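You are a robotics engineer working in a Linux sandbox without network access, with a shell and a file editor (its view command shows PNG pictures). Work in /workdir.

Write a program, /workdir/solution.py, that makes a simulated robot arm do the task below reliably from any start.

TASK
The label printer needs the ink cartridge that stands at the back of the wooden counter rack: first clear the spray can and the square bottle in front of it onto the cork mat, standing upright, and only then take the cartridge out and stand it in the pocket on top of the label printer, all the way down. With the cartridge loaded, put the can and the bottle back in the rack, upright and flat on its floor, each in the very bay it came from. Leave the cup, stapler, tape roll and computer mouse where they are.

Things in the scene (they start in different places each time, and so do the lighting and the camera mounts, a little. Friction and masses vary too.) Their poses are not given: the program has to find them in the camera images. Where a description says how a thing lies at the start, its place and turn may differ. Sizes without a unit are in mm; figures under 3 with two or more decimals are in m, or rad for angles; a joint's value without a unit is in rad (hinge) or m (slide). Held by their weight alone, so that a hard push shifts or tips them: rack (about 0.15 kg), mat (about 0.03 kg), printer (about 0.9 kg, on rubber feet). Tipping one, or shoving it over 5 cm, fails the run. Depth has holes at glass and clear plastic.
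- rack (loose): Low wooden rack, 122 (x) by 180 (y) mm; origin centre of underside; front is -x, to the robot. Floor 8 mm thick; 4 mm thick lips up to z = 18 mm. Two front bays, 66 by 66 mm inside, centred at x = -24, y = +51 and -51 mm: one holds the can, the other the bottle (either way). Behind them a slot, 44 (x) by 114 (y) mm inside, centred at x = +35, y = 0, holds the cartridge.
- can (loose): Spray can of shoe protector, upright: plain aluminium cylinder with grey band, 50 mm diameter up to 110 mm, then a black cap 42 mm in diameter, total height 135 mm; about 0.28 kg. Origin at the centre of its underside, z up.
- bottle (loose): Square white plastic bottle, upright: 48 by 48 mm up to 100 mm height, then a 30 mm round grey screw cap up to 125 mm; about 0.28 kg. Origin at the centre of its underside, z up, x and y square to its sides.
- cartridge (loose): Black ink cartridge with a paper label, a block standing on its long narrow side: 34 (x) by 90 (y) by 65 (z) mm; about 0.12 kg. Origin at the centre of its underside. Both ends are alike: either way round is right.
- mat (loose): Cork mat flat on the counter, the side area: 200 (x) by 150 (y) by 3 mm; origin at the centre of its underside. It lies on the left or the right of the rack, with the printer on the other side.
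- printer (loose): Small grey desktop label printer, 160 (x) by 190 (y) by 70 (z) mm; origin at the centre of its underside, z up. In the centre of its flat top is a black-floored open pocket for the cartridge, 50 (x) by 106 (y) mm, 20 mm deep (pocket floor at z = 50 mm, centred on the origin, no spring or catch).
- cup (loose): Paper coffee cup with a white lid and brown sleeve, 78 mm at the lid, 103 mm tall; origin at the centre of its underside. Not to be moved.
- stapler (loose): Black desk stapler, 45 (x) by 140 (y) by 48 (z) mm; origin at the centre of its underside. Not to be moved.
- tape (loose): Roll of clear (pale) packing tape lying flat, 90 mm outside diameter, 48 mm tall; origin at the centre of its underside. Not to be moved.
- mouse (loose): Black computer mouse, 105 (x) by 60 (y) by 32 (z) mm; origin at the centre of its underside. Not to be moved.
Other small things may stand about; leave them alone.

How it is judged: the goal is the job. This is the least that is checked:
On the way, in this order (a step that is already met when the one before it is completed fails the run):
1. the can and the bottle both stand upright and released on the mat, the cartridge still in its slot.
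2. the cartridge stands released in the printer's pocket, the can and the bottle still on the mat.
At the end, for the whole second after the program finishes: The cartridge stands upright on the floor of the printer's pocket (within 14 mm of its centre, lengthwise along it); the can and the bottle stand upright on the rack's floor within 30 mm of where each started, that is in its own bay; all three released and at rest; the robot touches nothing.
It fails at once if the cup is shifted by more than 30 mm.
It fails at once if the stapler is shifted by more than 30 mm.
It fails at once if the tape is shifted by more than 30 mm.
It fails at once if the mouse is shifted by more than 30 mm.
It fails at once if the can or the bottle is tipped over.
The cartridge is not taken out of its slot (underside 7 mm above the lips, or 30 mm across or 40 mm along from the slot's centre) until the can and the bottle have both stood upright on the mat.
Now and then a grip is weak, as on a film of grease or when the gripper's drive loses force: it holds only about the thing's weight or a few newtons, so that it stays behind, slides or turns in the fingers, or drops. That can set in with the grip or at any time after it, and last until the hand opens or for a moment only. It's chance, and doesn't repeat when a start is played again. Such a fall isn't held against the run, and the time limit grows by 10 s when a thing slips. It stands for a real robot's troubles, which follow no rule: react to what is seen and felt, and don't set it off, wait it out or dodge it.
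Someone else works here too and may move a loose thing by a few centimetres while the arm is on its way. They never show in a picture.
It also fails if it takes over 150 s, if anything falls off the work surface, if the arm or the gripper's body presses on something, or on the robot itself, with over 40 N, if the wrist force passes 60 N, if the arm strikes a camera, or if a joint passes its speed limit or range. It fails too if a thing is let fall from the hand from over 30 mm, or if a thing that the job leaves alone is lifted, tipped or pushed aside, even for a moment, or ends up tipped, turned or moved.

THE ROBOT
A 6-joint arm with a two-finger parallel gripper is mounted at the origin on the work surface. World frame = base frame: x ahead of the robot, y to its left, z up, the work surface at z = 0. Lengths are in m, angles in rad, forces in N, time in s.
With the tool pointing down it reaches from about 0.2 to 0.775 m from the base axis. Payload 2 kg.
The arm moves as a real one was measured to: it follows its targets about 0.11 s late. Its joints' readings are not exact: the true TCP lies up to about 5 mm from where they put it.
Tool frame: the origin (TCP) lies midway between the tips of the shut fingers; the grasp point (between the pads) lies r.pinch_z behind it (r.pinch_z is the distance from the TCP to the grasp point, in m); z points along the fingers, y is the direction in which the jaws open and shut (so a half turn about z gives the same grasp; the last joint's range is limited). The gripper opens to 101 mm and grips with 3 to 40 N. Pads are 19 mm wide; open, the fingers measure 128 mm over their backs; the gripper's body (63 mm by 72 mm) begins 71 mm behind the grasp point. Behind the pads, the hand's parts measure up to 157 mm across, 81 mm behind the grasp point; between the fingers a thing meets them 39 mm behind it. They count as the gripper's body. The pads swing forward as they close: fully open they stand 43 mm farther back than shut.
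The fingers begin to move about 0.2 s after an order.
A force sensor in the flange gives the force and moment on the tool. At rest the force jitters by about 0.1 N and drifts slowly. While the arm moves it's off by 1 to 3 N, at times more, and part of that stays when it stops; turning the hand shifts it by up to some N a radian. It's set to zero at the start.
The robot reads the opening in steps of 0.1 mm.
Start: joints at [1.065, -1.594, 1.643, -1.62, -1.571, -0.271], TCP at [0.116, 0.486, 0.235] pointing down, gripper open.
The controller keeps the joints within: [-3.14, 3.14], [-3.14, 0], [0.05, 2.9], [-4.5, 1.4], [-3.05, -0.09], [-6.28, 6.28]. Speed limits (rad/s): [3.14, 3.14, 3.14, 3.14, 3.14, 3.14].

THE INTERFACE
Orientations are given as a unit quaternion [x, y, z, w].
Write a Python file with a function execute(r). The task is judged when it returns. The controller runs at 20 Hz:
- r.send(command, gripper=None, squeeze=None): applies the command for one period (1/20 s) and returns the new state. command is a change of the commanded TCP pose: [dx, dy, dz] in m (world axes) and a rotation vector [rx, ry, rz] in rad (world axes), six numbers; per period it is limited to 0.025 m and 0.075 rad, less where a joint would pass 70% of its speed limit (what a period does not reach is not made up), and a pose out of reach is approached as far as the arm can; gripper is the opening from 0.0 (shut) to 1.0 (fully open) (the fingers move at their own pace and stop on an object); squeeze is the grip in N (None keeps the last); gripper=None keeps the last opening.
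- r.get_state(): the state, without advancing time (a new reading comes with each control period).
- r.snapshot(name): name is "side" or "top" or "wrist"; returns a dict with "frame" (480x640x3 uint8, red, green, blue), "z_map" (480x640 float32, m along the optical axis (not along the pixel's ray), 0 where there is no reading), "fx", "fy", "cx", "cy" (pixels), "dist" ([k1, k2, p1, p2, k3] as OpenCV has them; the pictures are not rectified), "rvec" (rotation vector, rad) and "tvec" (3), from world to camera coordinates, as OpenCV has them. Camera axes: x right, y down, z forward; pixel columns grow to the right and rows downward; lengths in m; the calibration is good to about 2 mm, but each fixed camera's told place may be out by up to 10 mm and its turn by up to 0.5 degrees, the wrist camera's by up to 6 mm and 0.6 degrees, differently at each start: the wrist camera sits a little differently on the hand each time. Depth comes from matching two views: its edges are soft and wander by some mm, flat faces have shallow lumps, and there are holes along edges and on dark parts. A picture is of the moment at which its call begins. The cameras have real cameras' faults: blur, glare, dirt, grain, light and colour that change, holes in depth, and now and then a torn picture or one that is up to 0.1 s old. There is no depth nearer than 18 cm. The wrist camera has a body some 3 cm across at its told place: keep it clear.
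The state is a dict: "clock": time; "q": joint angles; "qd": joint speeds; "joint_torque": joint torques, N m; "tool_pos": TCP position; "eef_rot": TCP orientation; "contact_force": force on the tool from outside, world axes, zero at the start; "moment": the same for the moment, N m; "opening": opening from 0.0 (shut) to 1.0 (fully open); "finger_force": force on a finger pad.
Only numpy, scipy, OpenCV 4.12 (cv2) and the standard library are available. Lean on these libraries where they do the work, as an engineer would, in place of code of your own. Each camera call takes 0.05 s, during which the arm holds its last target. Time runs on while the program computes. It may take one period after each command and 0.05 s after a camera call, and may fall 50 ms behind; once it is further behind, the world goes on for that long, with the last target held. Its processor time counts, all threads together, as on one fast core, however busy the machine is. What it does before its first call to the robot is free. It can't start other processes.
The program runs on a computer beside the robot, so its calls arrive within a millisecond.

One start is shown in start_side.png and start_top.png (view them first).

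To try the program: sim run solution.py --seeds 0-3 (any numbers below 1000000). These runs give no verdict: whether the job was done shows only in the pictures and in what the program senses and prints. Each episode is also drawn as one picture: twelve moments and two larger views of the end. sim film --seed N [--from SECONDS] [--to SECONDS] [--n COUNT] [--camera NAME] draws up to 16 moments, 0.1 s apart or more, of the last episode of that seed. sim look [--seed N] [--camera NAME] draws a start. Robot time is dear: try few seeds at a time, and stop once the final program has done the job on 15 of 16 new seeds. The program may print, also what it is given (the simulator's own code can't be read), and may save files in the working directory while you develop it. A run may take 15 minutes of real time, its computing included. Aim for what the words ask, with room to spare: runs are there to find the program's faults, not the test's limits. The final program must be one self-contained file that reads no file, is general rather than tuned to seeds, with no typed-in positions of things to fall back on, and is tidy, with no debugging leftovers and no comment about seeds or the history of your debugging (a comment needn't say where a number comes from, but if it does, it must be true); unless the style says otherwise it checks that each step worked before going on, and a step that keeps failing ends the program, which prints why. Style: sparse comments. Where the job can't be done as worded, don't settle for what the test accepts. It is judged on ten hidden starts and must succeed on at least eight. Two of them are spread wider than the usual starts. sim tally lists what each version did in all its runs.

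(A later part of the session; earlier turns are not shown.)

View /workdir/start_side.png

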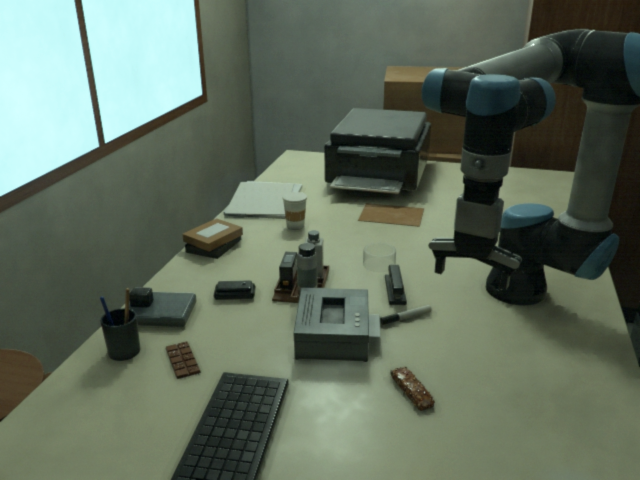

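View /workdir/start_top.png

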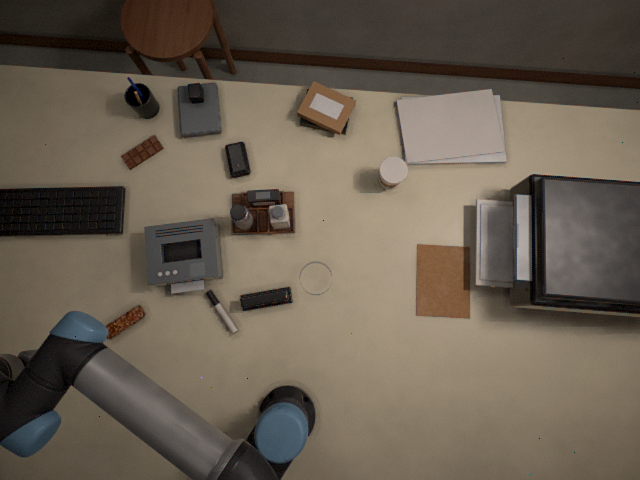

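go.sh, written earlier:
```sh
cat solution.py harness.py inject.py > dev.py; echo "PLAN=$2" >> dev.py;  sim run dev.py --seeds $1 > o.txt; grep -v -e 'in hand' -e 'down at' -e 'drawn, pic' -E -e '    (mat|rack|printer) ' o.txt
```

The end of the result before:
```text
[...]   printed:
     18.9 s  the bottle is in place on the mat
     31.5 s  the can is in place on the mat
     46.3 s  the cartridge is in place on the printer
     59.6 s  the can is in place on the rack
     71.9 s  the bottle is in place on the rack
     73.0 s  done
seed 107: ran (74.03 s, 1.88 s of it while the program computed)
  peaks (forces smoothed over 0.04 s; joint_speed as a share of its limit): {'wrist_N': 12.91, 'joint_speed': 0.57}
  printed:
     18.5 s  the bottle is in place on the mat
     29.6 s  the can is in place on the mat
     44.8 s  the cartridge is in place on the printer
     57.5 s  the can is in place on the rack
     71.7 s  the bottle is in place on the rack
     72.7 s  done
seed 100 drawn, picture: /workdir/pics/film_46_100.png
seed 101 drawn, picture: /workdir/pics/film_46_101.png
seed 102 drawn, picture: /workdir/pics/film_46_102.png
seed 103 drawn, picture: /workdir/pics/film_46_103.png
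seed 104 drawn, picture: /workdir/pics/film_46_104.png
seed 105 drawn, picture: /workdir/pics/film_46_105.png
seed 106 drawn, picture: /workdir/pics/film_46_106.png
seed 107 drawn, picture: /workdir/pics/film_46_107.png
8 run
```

```bash
cd /workdir; sim run solution.py --seeds 108-115 | grep -v drawn; python3 -c "
import cv2,glob,numpy as np
for name,rg in (('m.png',range(100,108)),('m2.png',range(108,116))):
    I=[]
    for s in rg:
        im=cv2.imread(sorted(glob.glob(f'pics/film_*_{s}.png'))[-1])[675:]; im=np.hstack([im[:,100:500],cv2.resize(im[70:295,700:1080],None,fx=1.5,fy=2)[:450]]).copy(); cv2.putText(im,str(s),(5,40),0,1,(0,0,255),2); I.append(im)
    cv2.imwrite(name,np.vstack([np.hstack(I[i:i+2]) for i in range(0,8,2)]))
"
```

View /workdir/m.png

View /workdir/m2.png

```text
seed 108: ran (72.43 s, 1.68 s of it while the program computed)
  peaks (forces smoothed over 0.04 s; joint_speed as a share of its limit): {'wrist_N': 14.02, 'joint_speed': 0.59}; upsets: ['mat was moved 27 mm at 14.0 s']
  printed:
     19.6 s  the bottle is in place on the mat
     31.0 s  the can is in place on the mat
     45.4 s  the cartridge is in place on the printer
     58.4 s  the can is in place on the rack
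     70.1 s  the bottle is in place on the rack
     71.1 s  done
seed 109: ran (75.01 s, 1.56 s of it while the program computed)
  peaks (forces smoothed over 0.04 s; joint_speed as a share of its limit): {'wrist_N': 15.79, 'joint_speed': 0.64}
  printed:
     19.9 s  the can is in place on the mat
     32.1 s  the bottle is in place on the mat
     46.2 s  the cartridge is in place on the printer
     60.4 s  the bottle is in place on the rack
     72.7 s  the can is in place on the rack
     73.7 s  done
seed 110: ran (75.35 s, 1.7 s of it while the program computed)
  peaks (forces smoothed over 0.04 s; joint_speed as a share of its limit): {'wrist_N': 14.92, 'joint_speed': 0.58}
  printed:
     18.8 s  the bottle is in place on the mat
     31.5 s  the can is in place on the mat
     46.1 s  the cartridge is in place on the printer
     60.1 s  the can is in place on the rack
     73.0 s  the bottle is in place on the rack
     74.0 s  done
seed 111: ran (73.07 s, 1.77 s of it while the program computed)
  peaks (forces smoothed over 0.04 s; joint_speed as a share of its limit): {'wrist_N': 13.42, 'joint_speed': 0.61}
  printed:
     19.4 s  the can is in place on the mat
     30.9 s  the bottle is in place on the mat
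     45.6 s  the cartridge is in place on the printer
     59.1 s  the bottle is in place on the rack
     70.8 s  the can is in place on the rack
     71.8 s  done
seed 112: ran (73.93 s, 1.62 s of it while the program computed)
  peaks (forces smoothed over 0.04 s; joint_speed as a share of its limit): {'wrist_N': 12.8, 'joint_speed': 0.62}
  printed:
     19.9 s  the can is in place on the mat
     31.5 s  the bottle is in place on the mat
     46.2 s  the cartridge is in place on the printer
     59.7 s  the bottle is in place on the rack
     71.6 s  the can is in place on the rack
     72.6 s  done
seed 113: ran (71.44 s, 1.64 s of it while the program computed)
  peaks (forces smoothed over 0.04 s; joint_speed as a share of its limit): {'wrist_N': 18.34, 'joint_speed': 0.57}
  printed:
     18.4 s  the can is in place on the mat
     29.8 s  the bottle is in place on the mat
     44.0 s  the cartridge is in place on the printer
     57.4 s  the bottle is in place on the rack
     69.2 s  the can is in place on the rack
     70.1 s  done
seed 114: ran (75.8 s, 1.6 s of it while the program computed)
  peaks (forces smoothed over 0.04 s; joint_speed as a share of its limit): {'wrist_N': 14.41, 'joint_speed': 0.63}
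  printed:
     19.7 s  the can is in place on the mat
     32.1 s  the bottle is in place on the mat
     46.8 s  the cartridge is in place on the printer
     60.9 s  the bottle is in place on the rack
     73.5 s  the can is in place on the rack
     74.5 s  done
seed 115: ran (72.07 s, 1.57 s of it while the program computed)
  peaks (forces smoothed over 0.04 s; joint_speed as a share of its limit): {'wrist_N': 15.39, 'joint_speed': 0.6}
  printed:
     18.2 s  the can is in place on the mat
     30.0 s  the bottle is in place on the mat
     44.4 s  the cartridge is in place on the printer
     57.8 s  the bottle is in place on the rack
     69.8 s  the can is in place on the rack
     70.8 s  done
8 run
```

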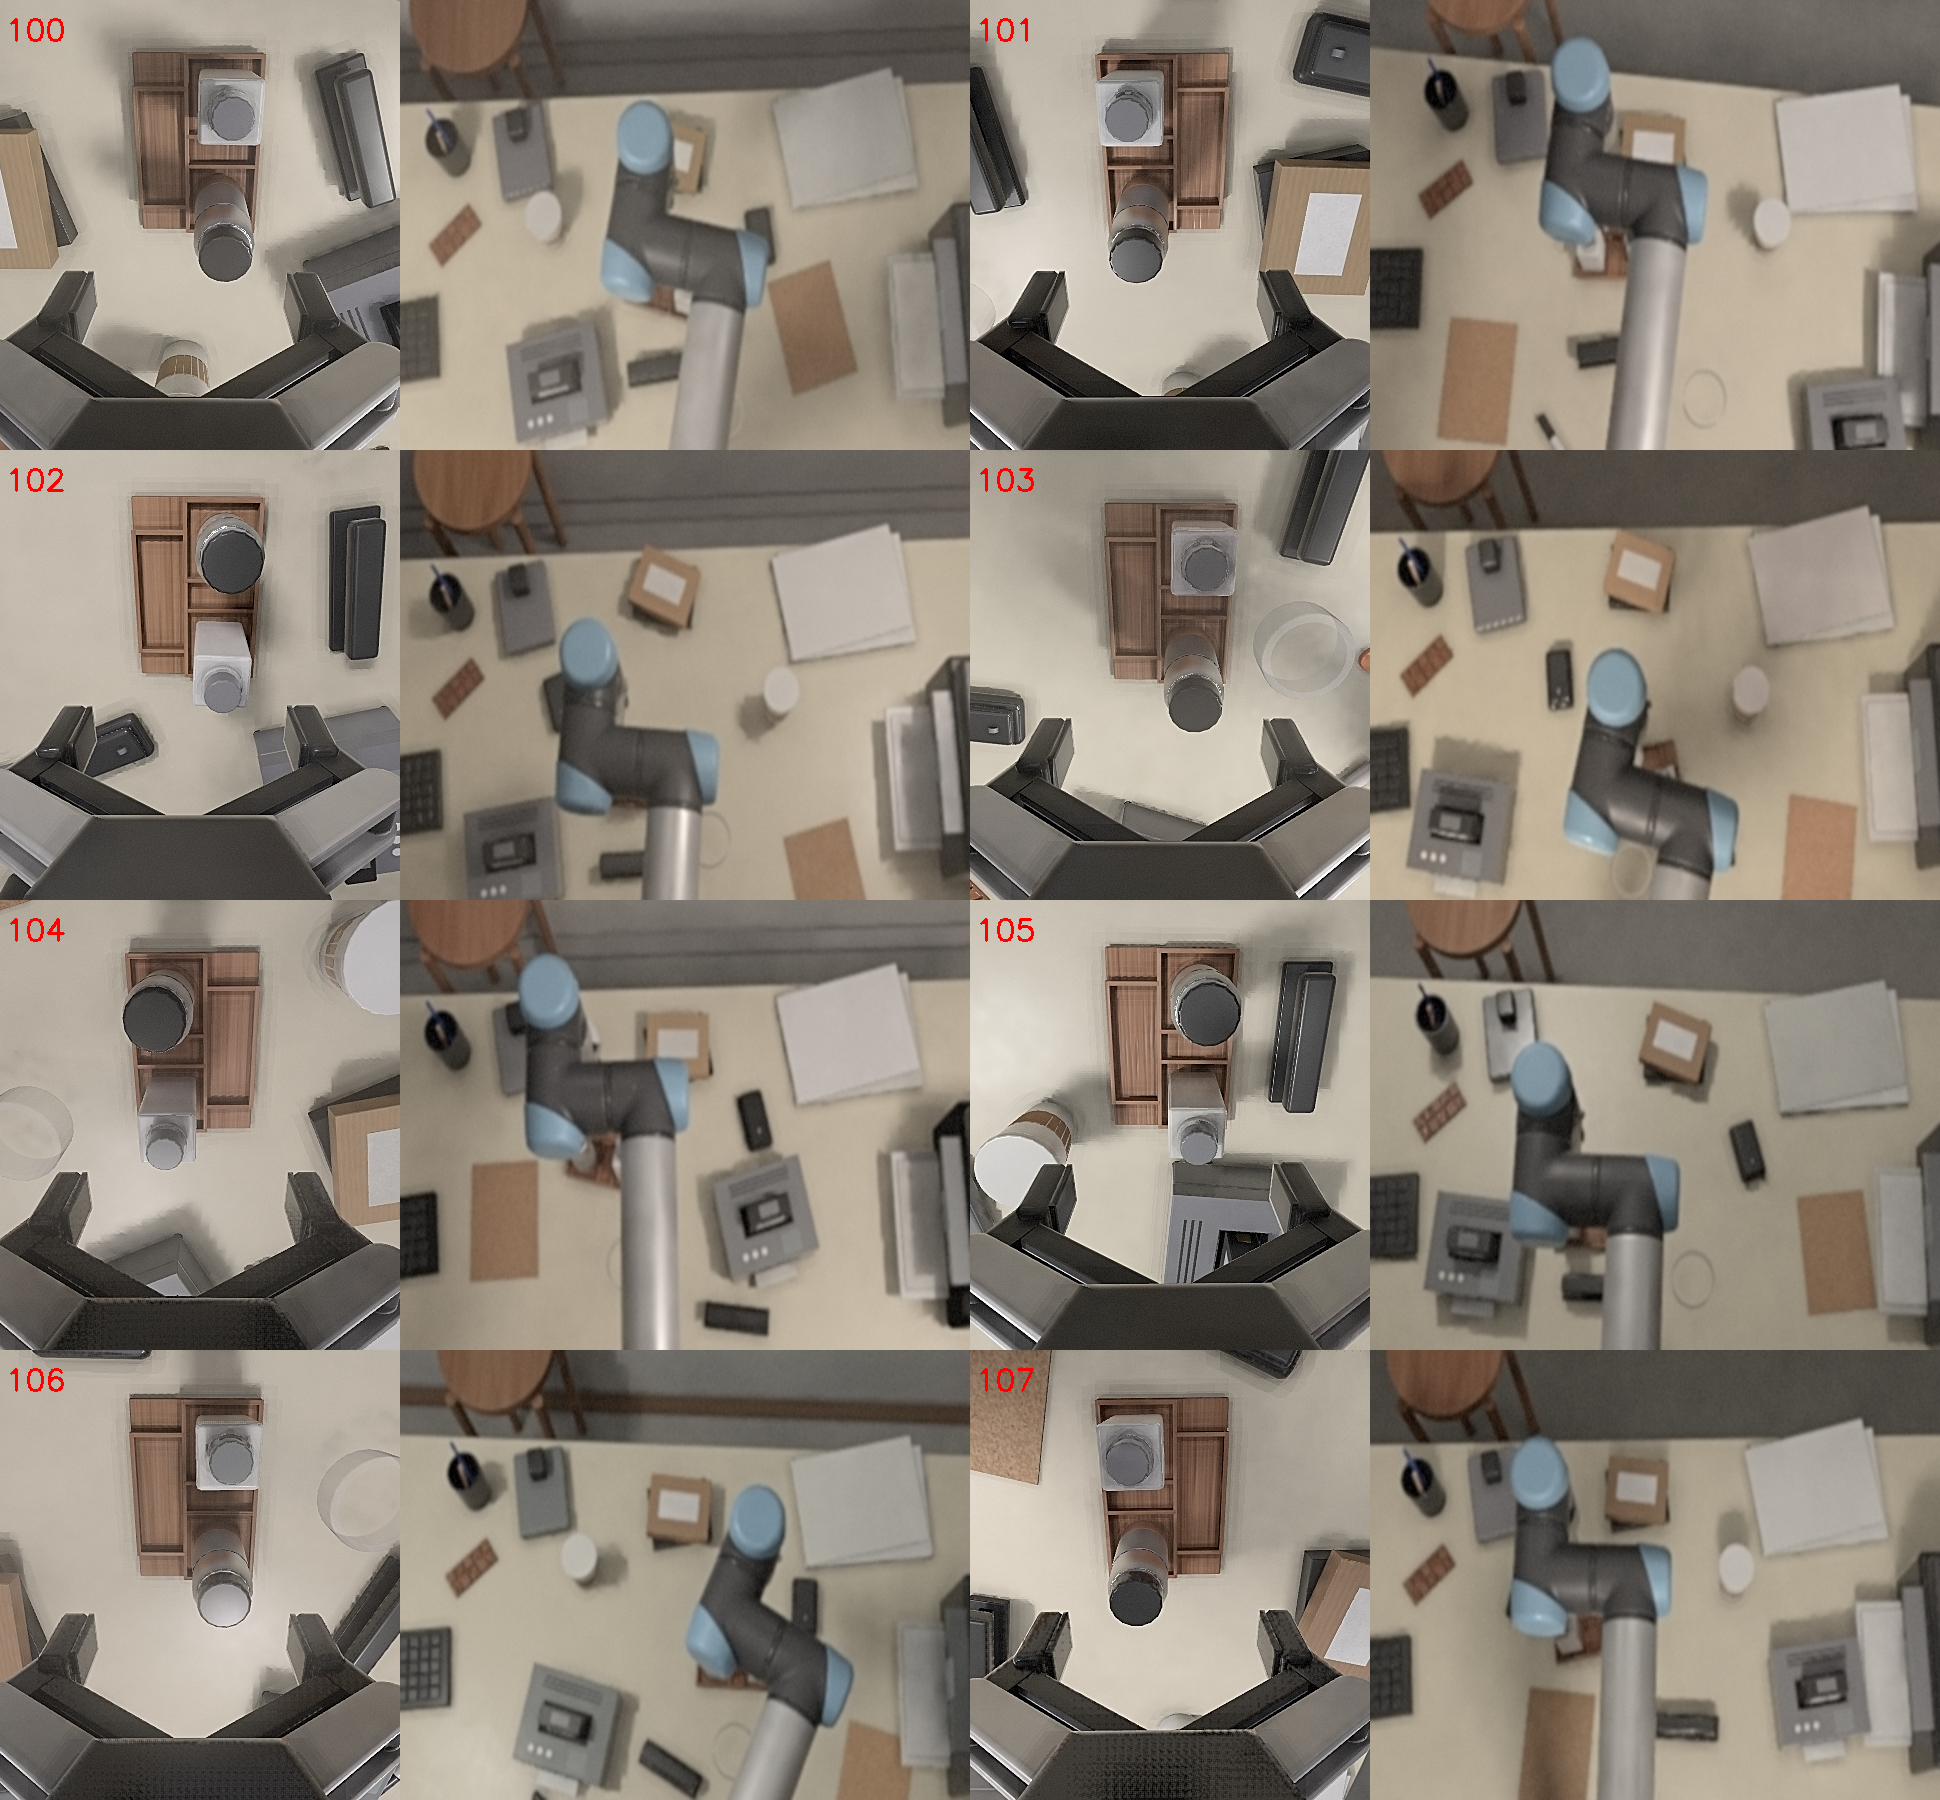

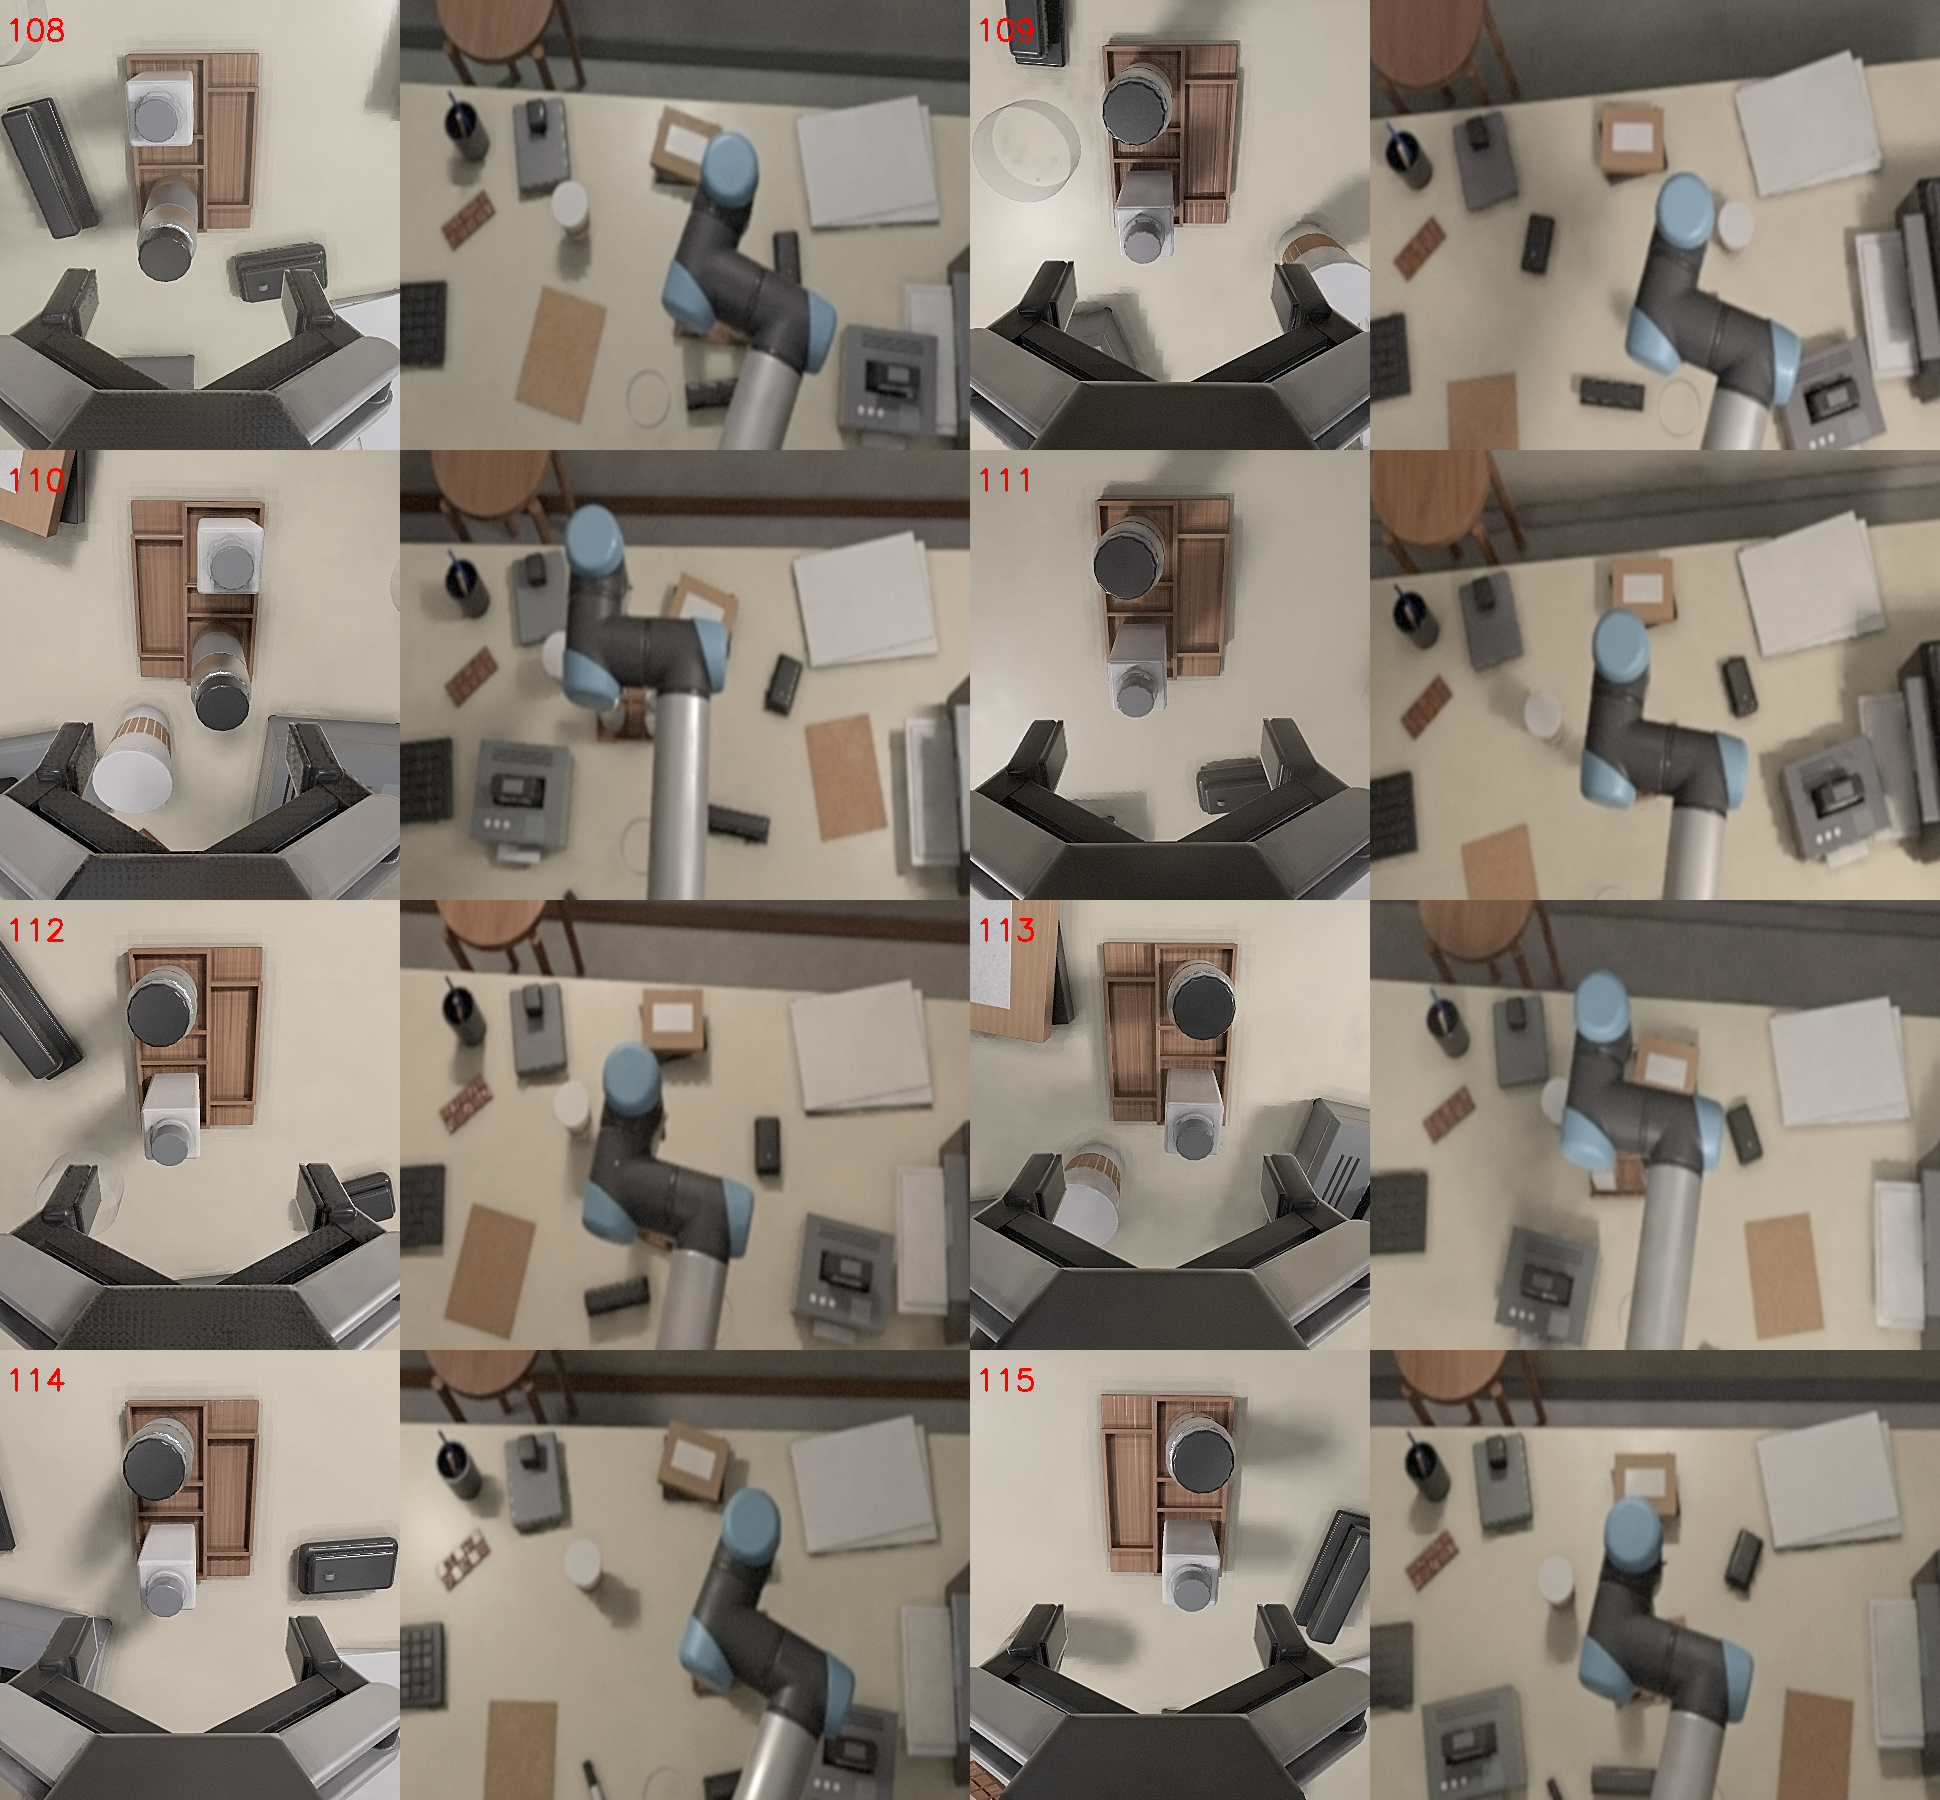

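```bash
cd /workdir; rm -rf d __pycache__ m.png m2.png o.txt go.sh; find . -maxdepth 1 -name '*.py' ! -name solution.py -delete; ls; sim tally | tail -20
```

```text
pics
solution.py
start_side.png
start_top.png
version 1, cap.py: 6 runs, on seeds 0-5; peak wrist force 0 N, highest fall 0 mm, largest shift of a thing to be left alone 0 mm
version 2, cap.py: 3 runs, on seeds 0,2-3; peak wrist force 2 N, highest fall 0 mm, largest shift of a thing to be left alone 0 mm
version 3, dev.py: 2 runs, on seeds 0-1; peak wrist force 11 N, highest fall 0 mm, largest shift of a thing to be left alone 2 mm
version 4, dev.py: 8 runs, on seeds 0,2-8; peak wrist force 18 N, highest fall 1 mm, largest shift of a thing to be left alone 6 mm
version 5, dev.py: 4 runs, on seeds 2-3,5,8; peak wrist force 1 N, highest fall 0 mm, largest shift of a thing to be left alone 0 mm
version 6, dev.py: 4 runs, on seeds 2-3,5,8; peak wrist force 16 N, highest fall 59 mm, largest shift of a thing to be left alone 281 mm
version 7, dev.py: 4 runs, on seeds 0,2,6,8; peak wrist force 14 N, highest fall 76 mm, largest shift of a thing to be left alone 4 mm
version 8, dev.py: 4 runs, on seeds 4,7-9; peak wrist force 57 N, highest fall 78 mm, largest shift of a thing to be left alone 281 mm
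version 9, dev.py: 3 runs, on seeds 0,6,8; peak wrist force 19 N, highest fall 70 mm, largest shift of a thing to be left alone 5 mm
version 10, solution.py as it stands: 16 runs, on seeds 100-115; peak wrist force 18 N, highest fall 0 mm, largest shift of a thing to be left alone 5 mm
```

```bash
cd /workdir; sim look --seed 8 --camera top; for s in $(seq 100 115); do sim film --seed $s --n 2 --camera top; done > /tmp/f.txt; cat /tmp/f.txt | head -3; python3 -c "
import cv2,numpy as np,glob,os
F=[l.split()[-1] for l in open('/tmp/f.txt') if 'picture' in l]
I=[cv2.imread(f) for f in F]; print(I[0].shape,len(I))
cv2.imwrite('/tmp/a.png',I[0])
cv2.imwrite('/tmp/l.png',cv2.resize(cv2.imread(max(glob.glob('pics/look_*'),key=os.path.getmtime)),None,fx=2,fy=2))"
```

View /tmp/a.png

View /tmp/l.png

```text
picture: /workdir/pics/look_10.png
picture: /workdir/pics/part_3_100.png
picture: /workdir/pics/part_4_101.png
picture: /workdir/pics/part_5_102.png
(450, 1200, 3) 16
```

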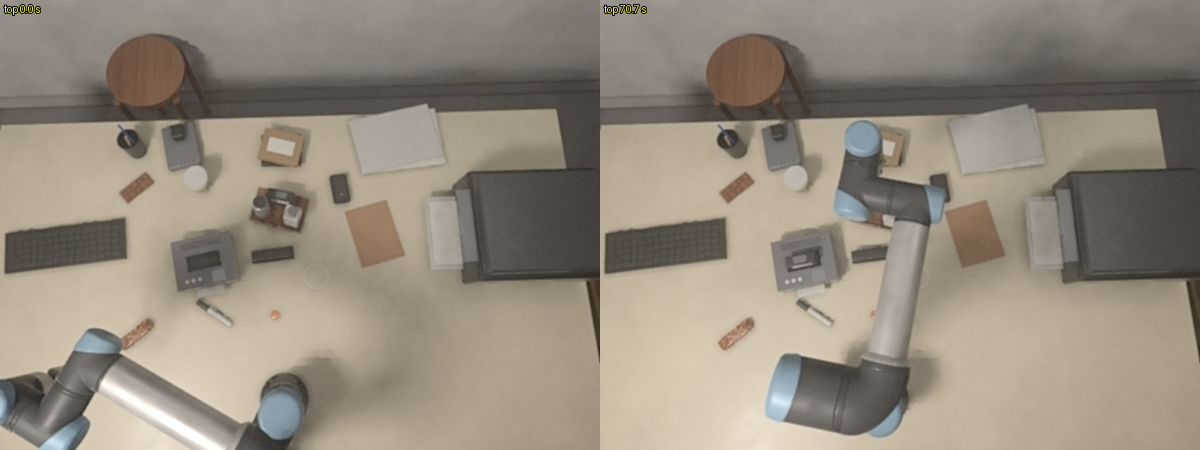

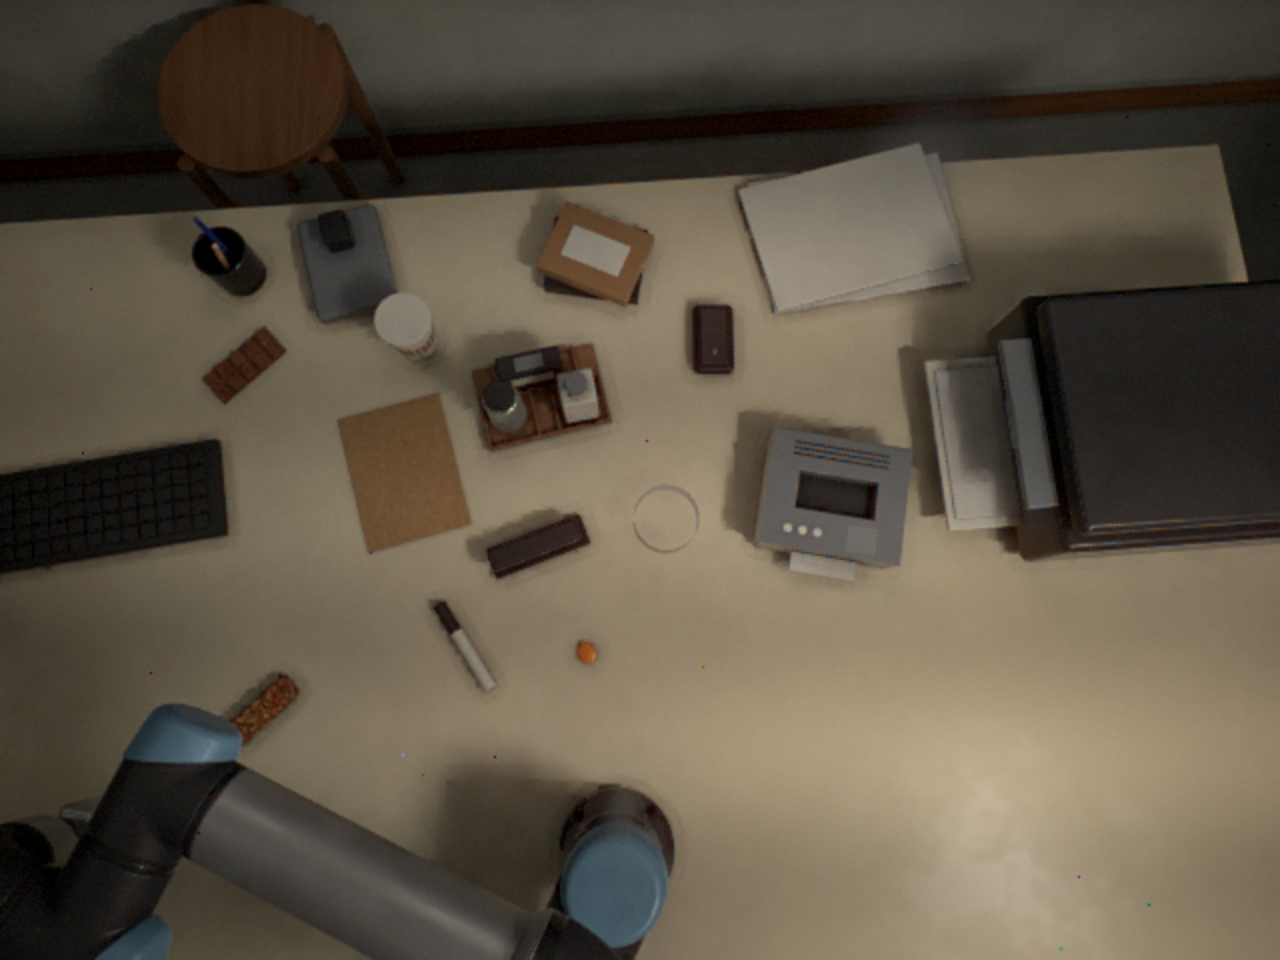

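```bash
cd /workdir; python3 -c "
import cv2,numpy as np
F=[l.split()[-1] for l in open('/tmp/f.txt') if 'picture' in l]; O=[]
for f in F:
    im=cv2.imread(f,0); a,b=im[90:350,110:490],im[90:350,710:1090]
    O.append(cv2.resize(np.dstack([b,b,a]),None,fx=1.25,fy=1.25))
cv2.imwrite('/tmp/a.png',np.vstack([np.hstack(O[i:i+4]) for i in range(0,16,4)]))"
```

View /tmp/a.png

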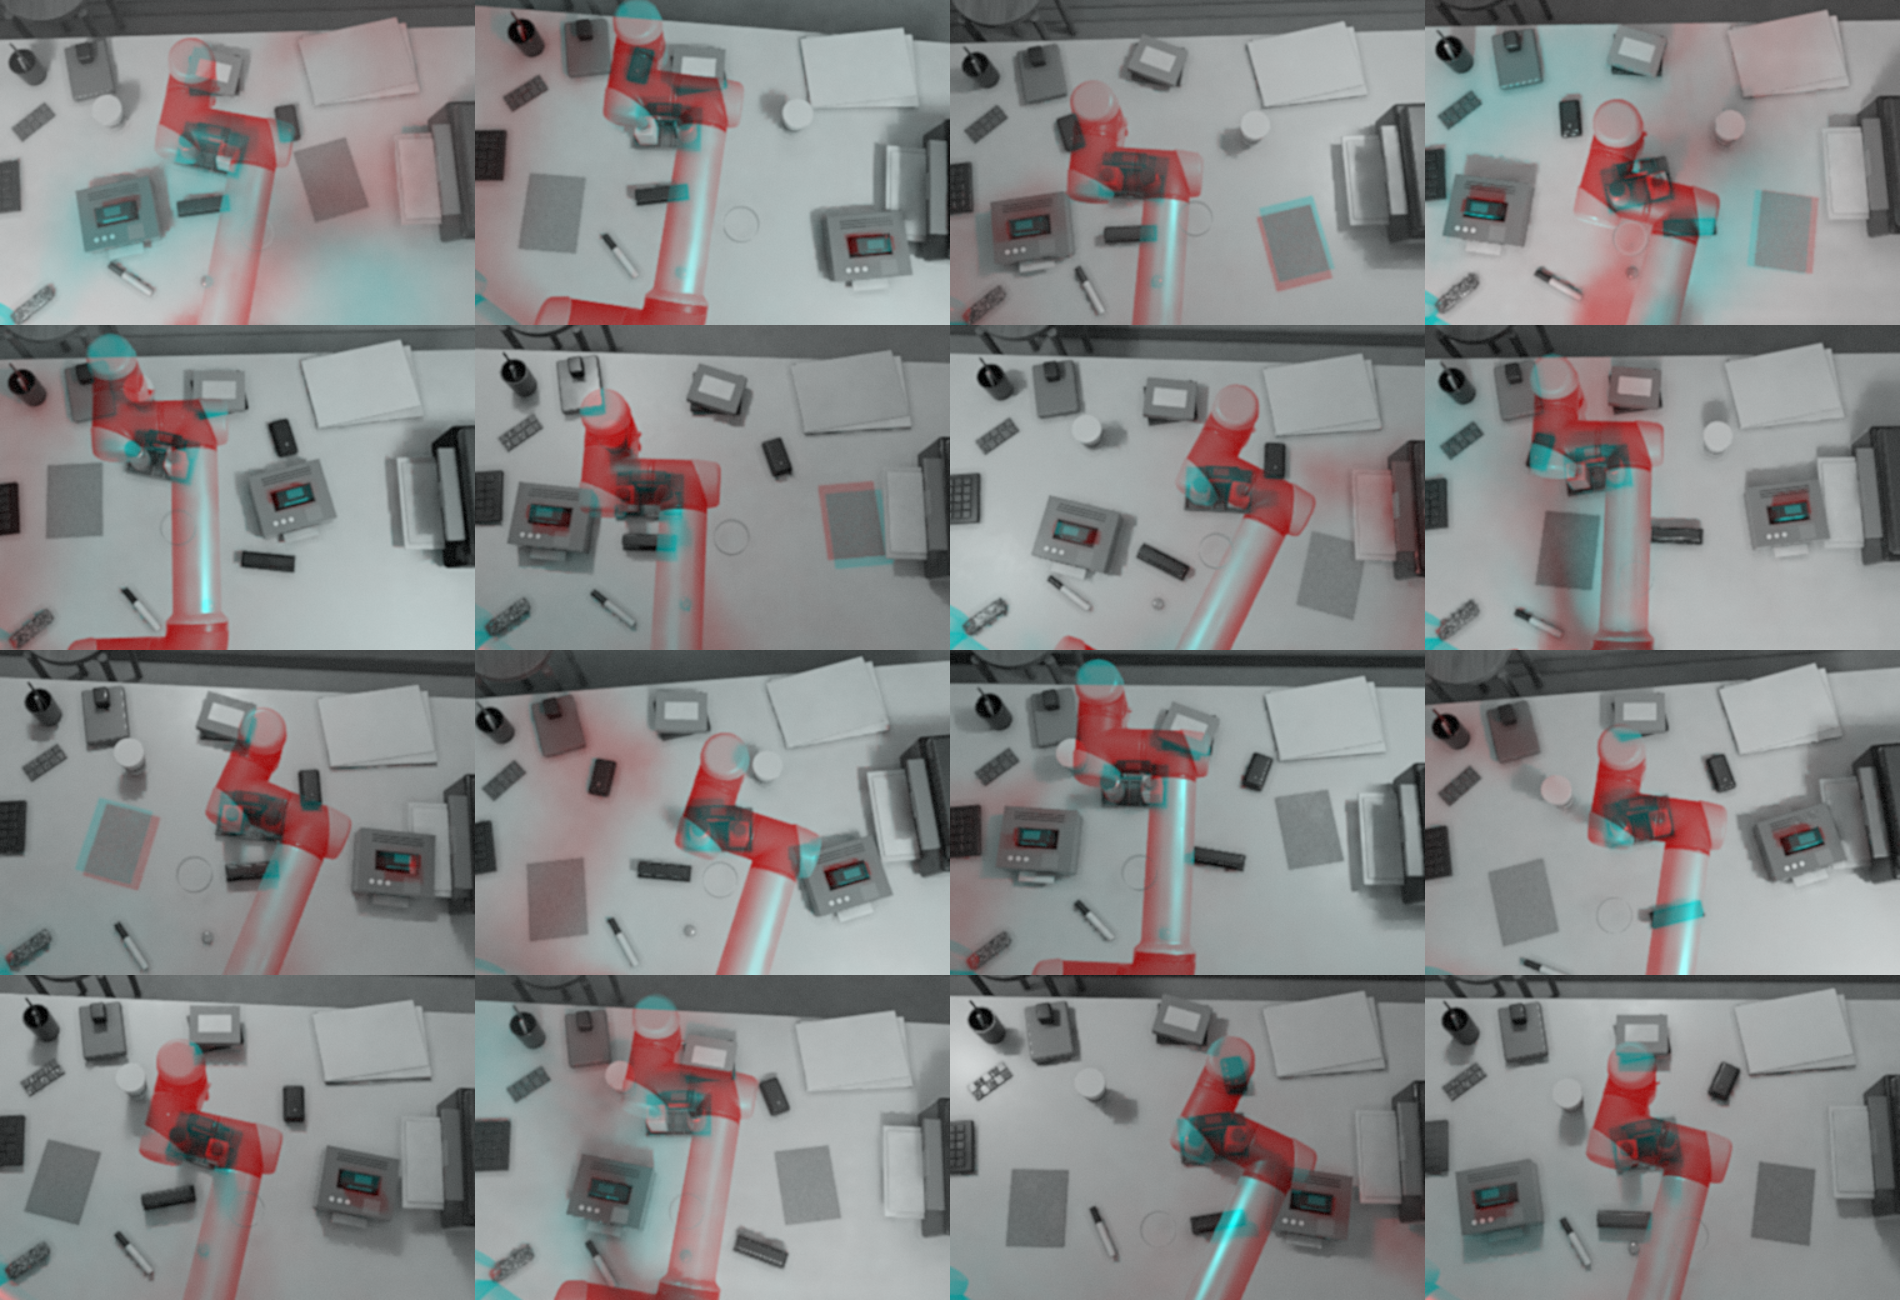

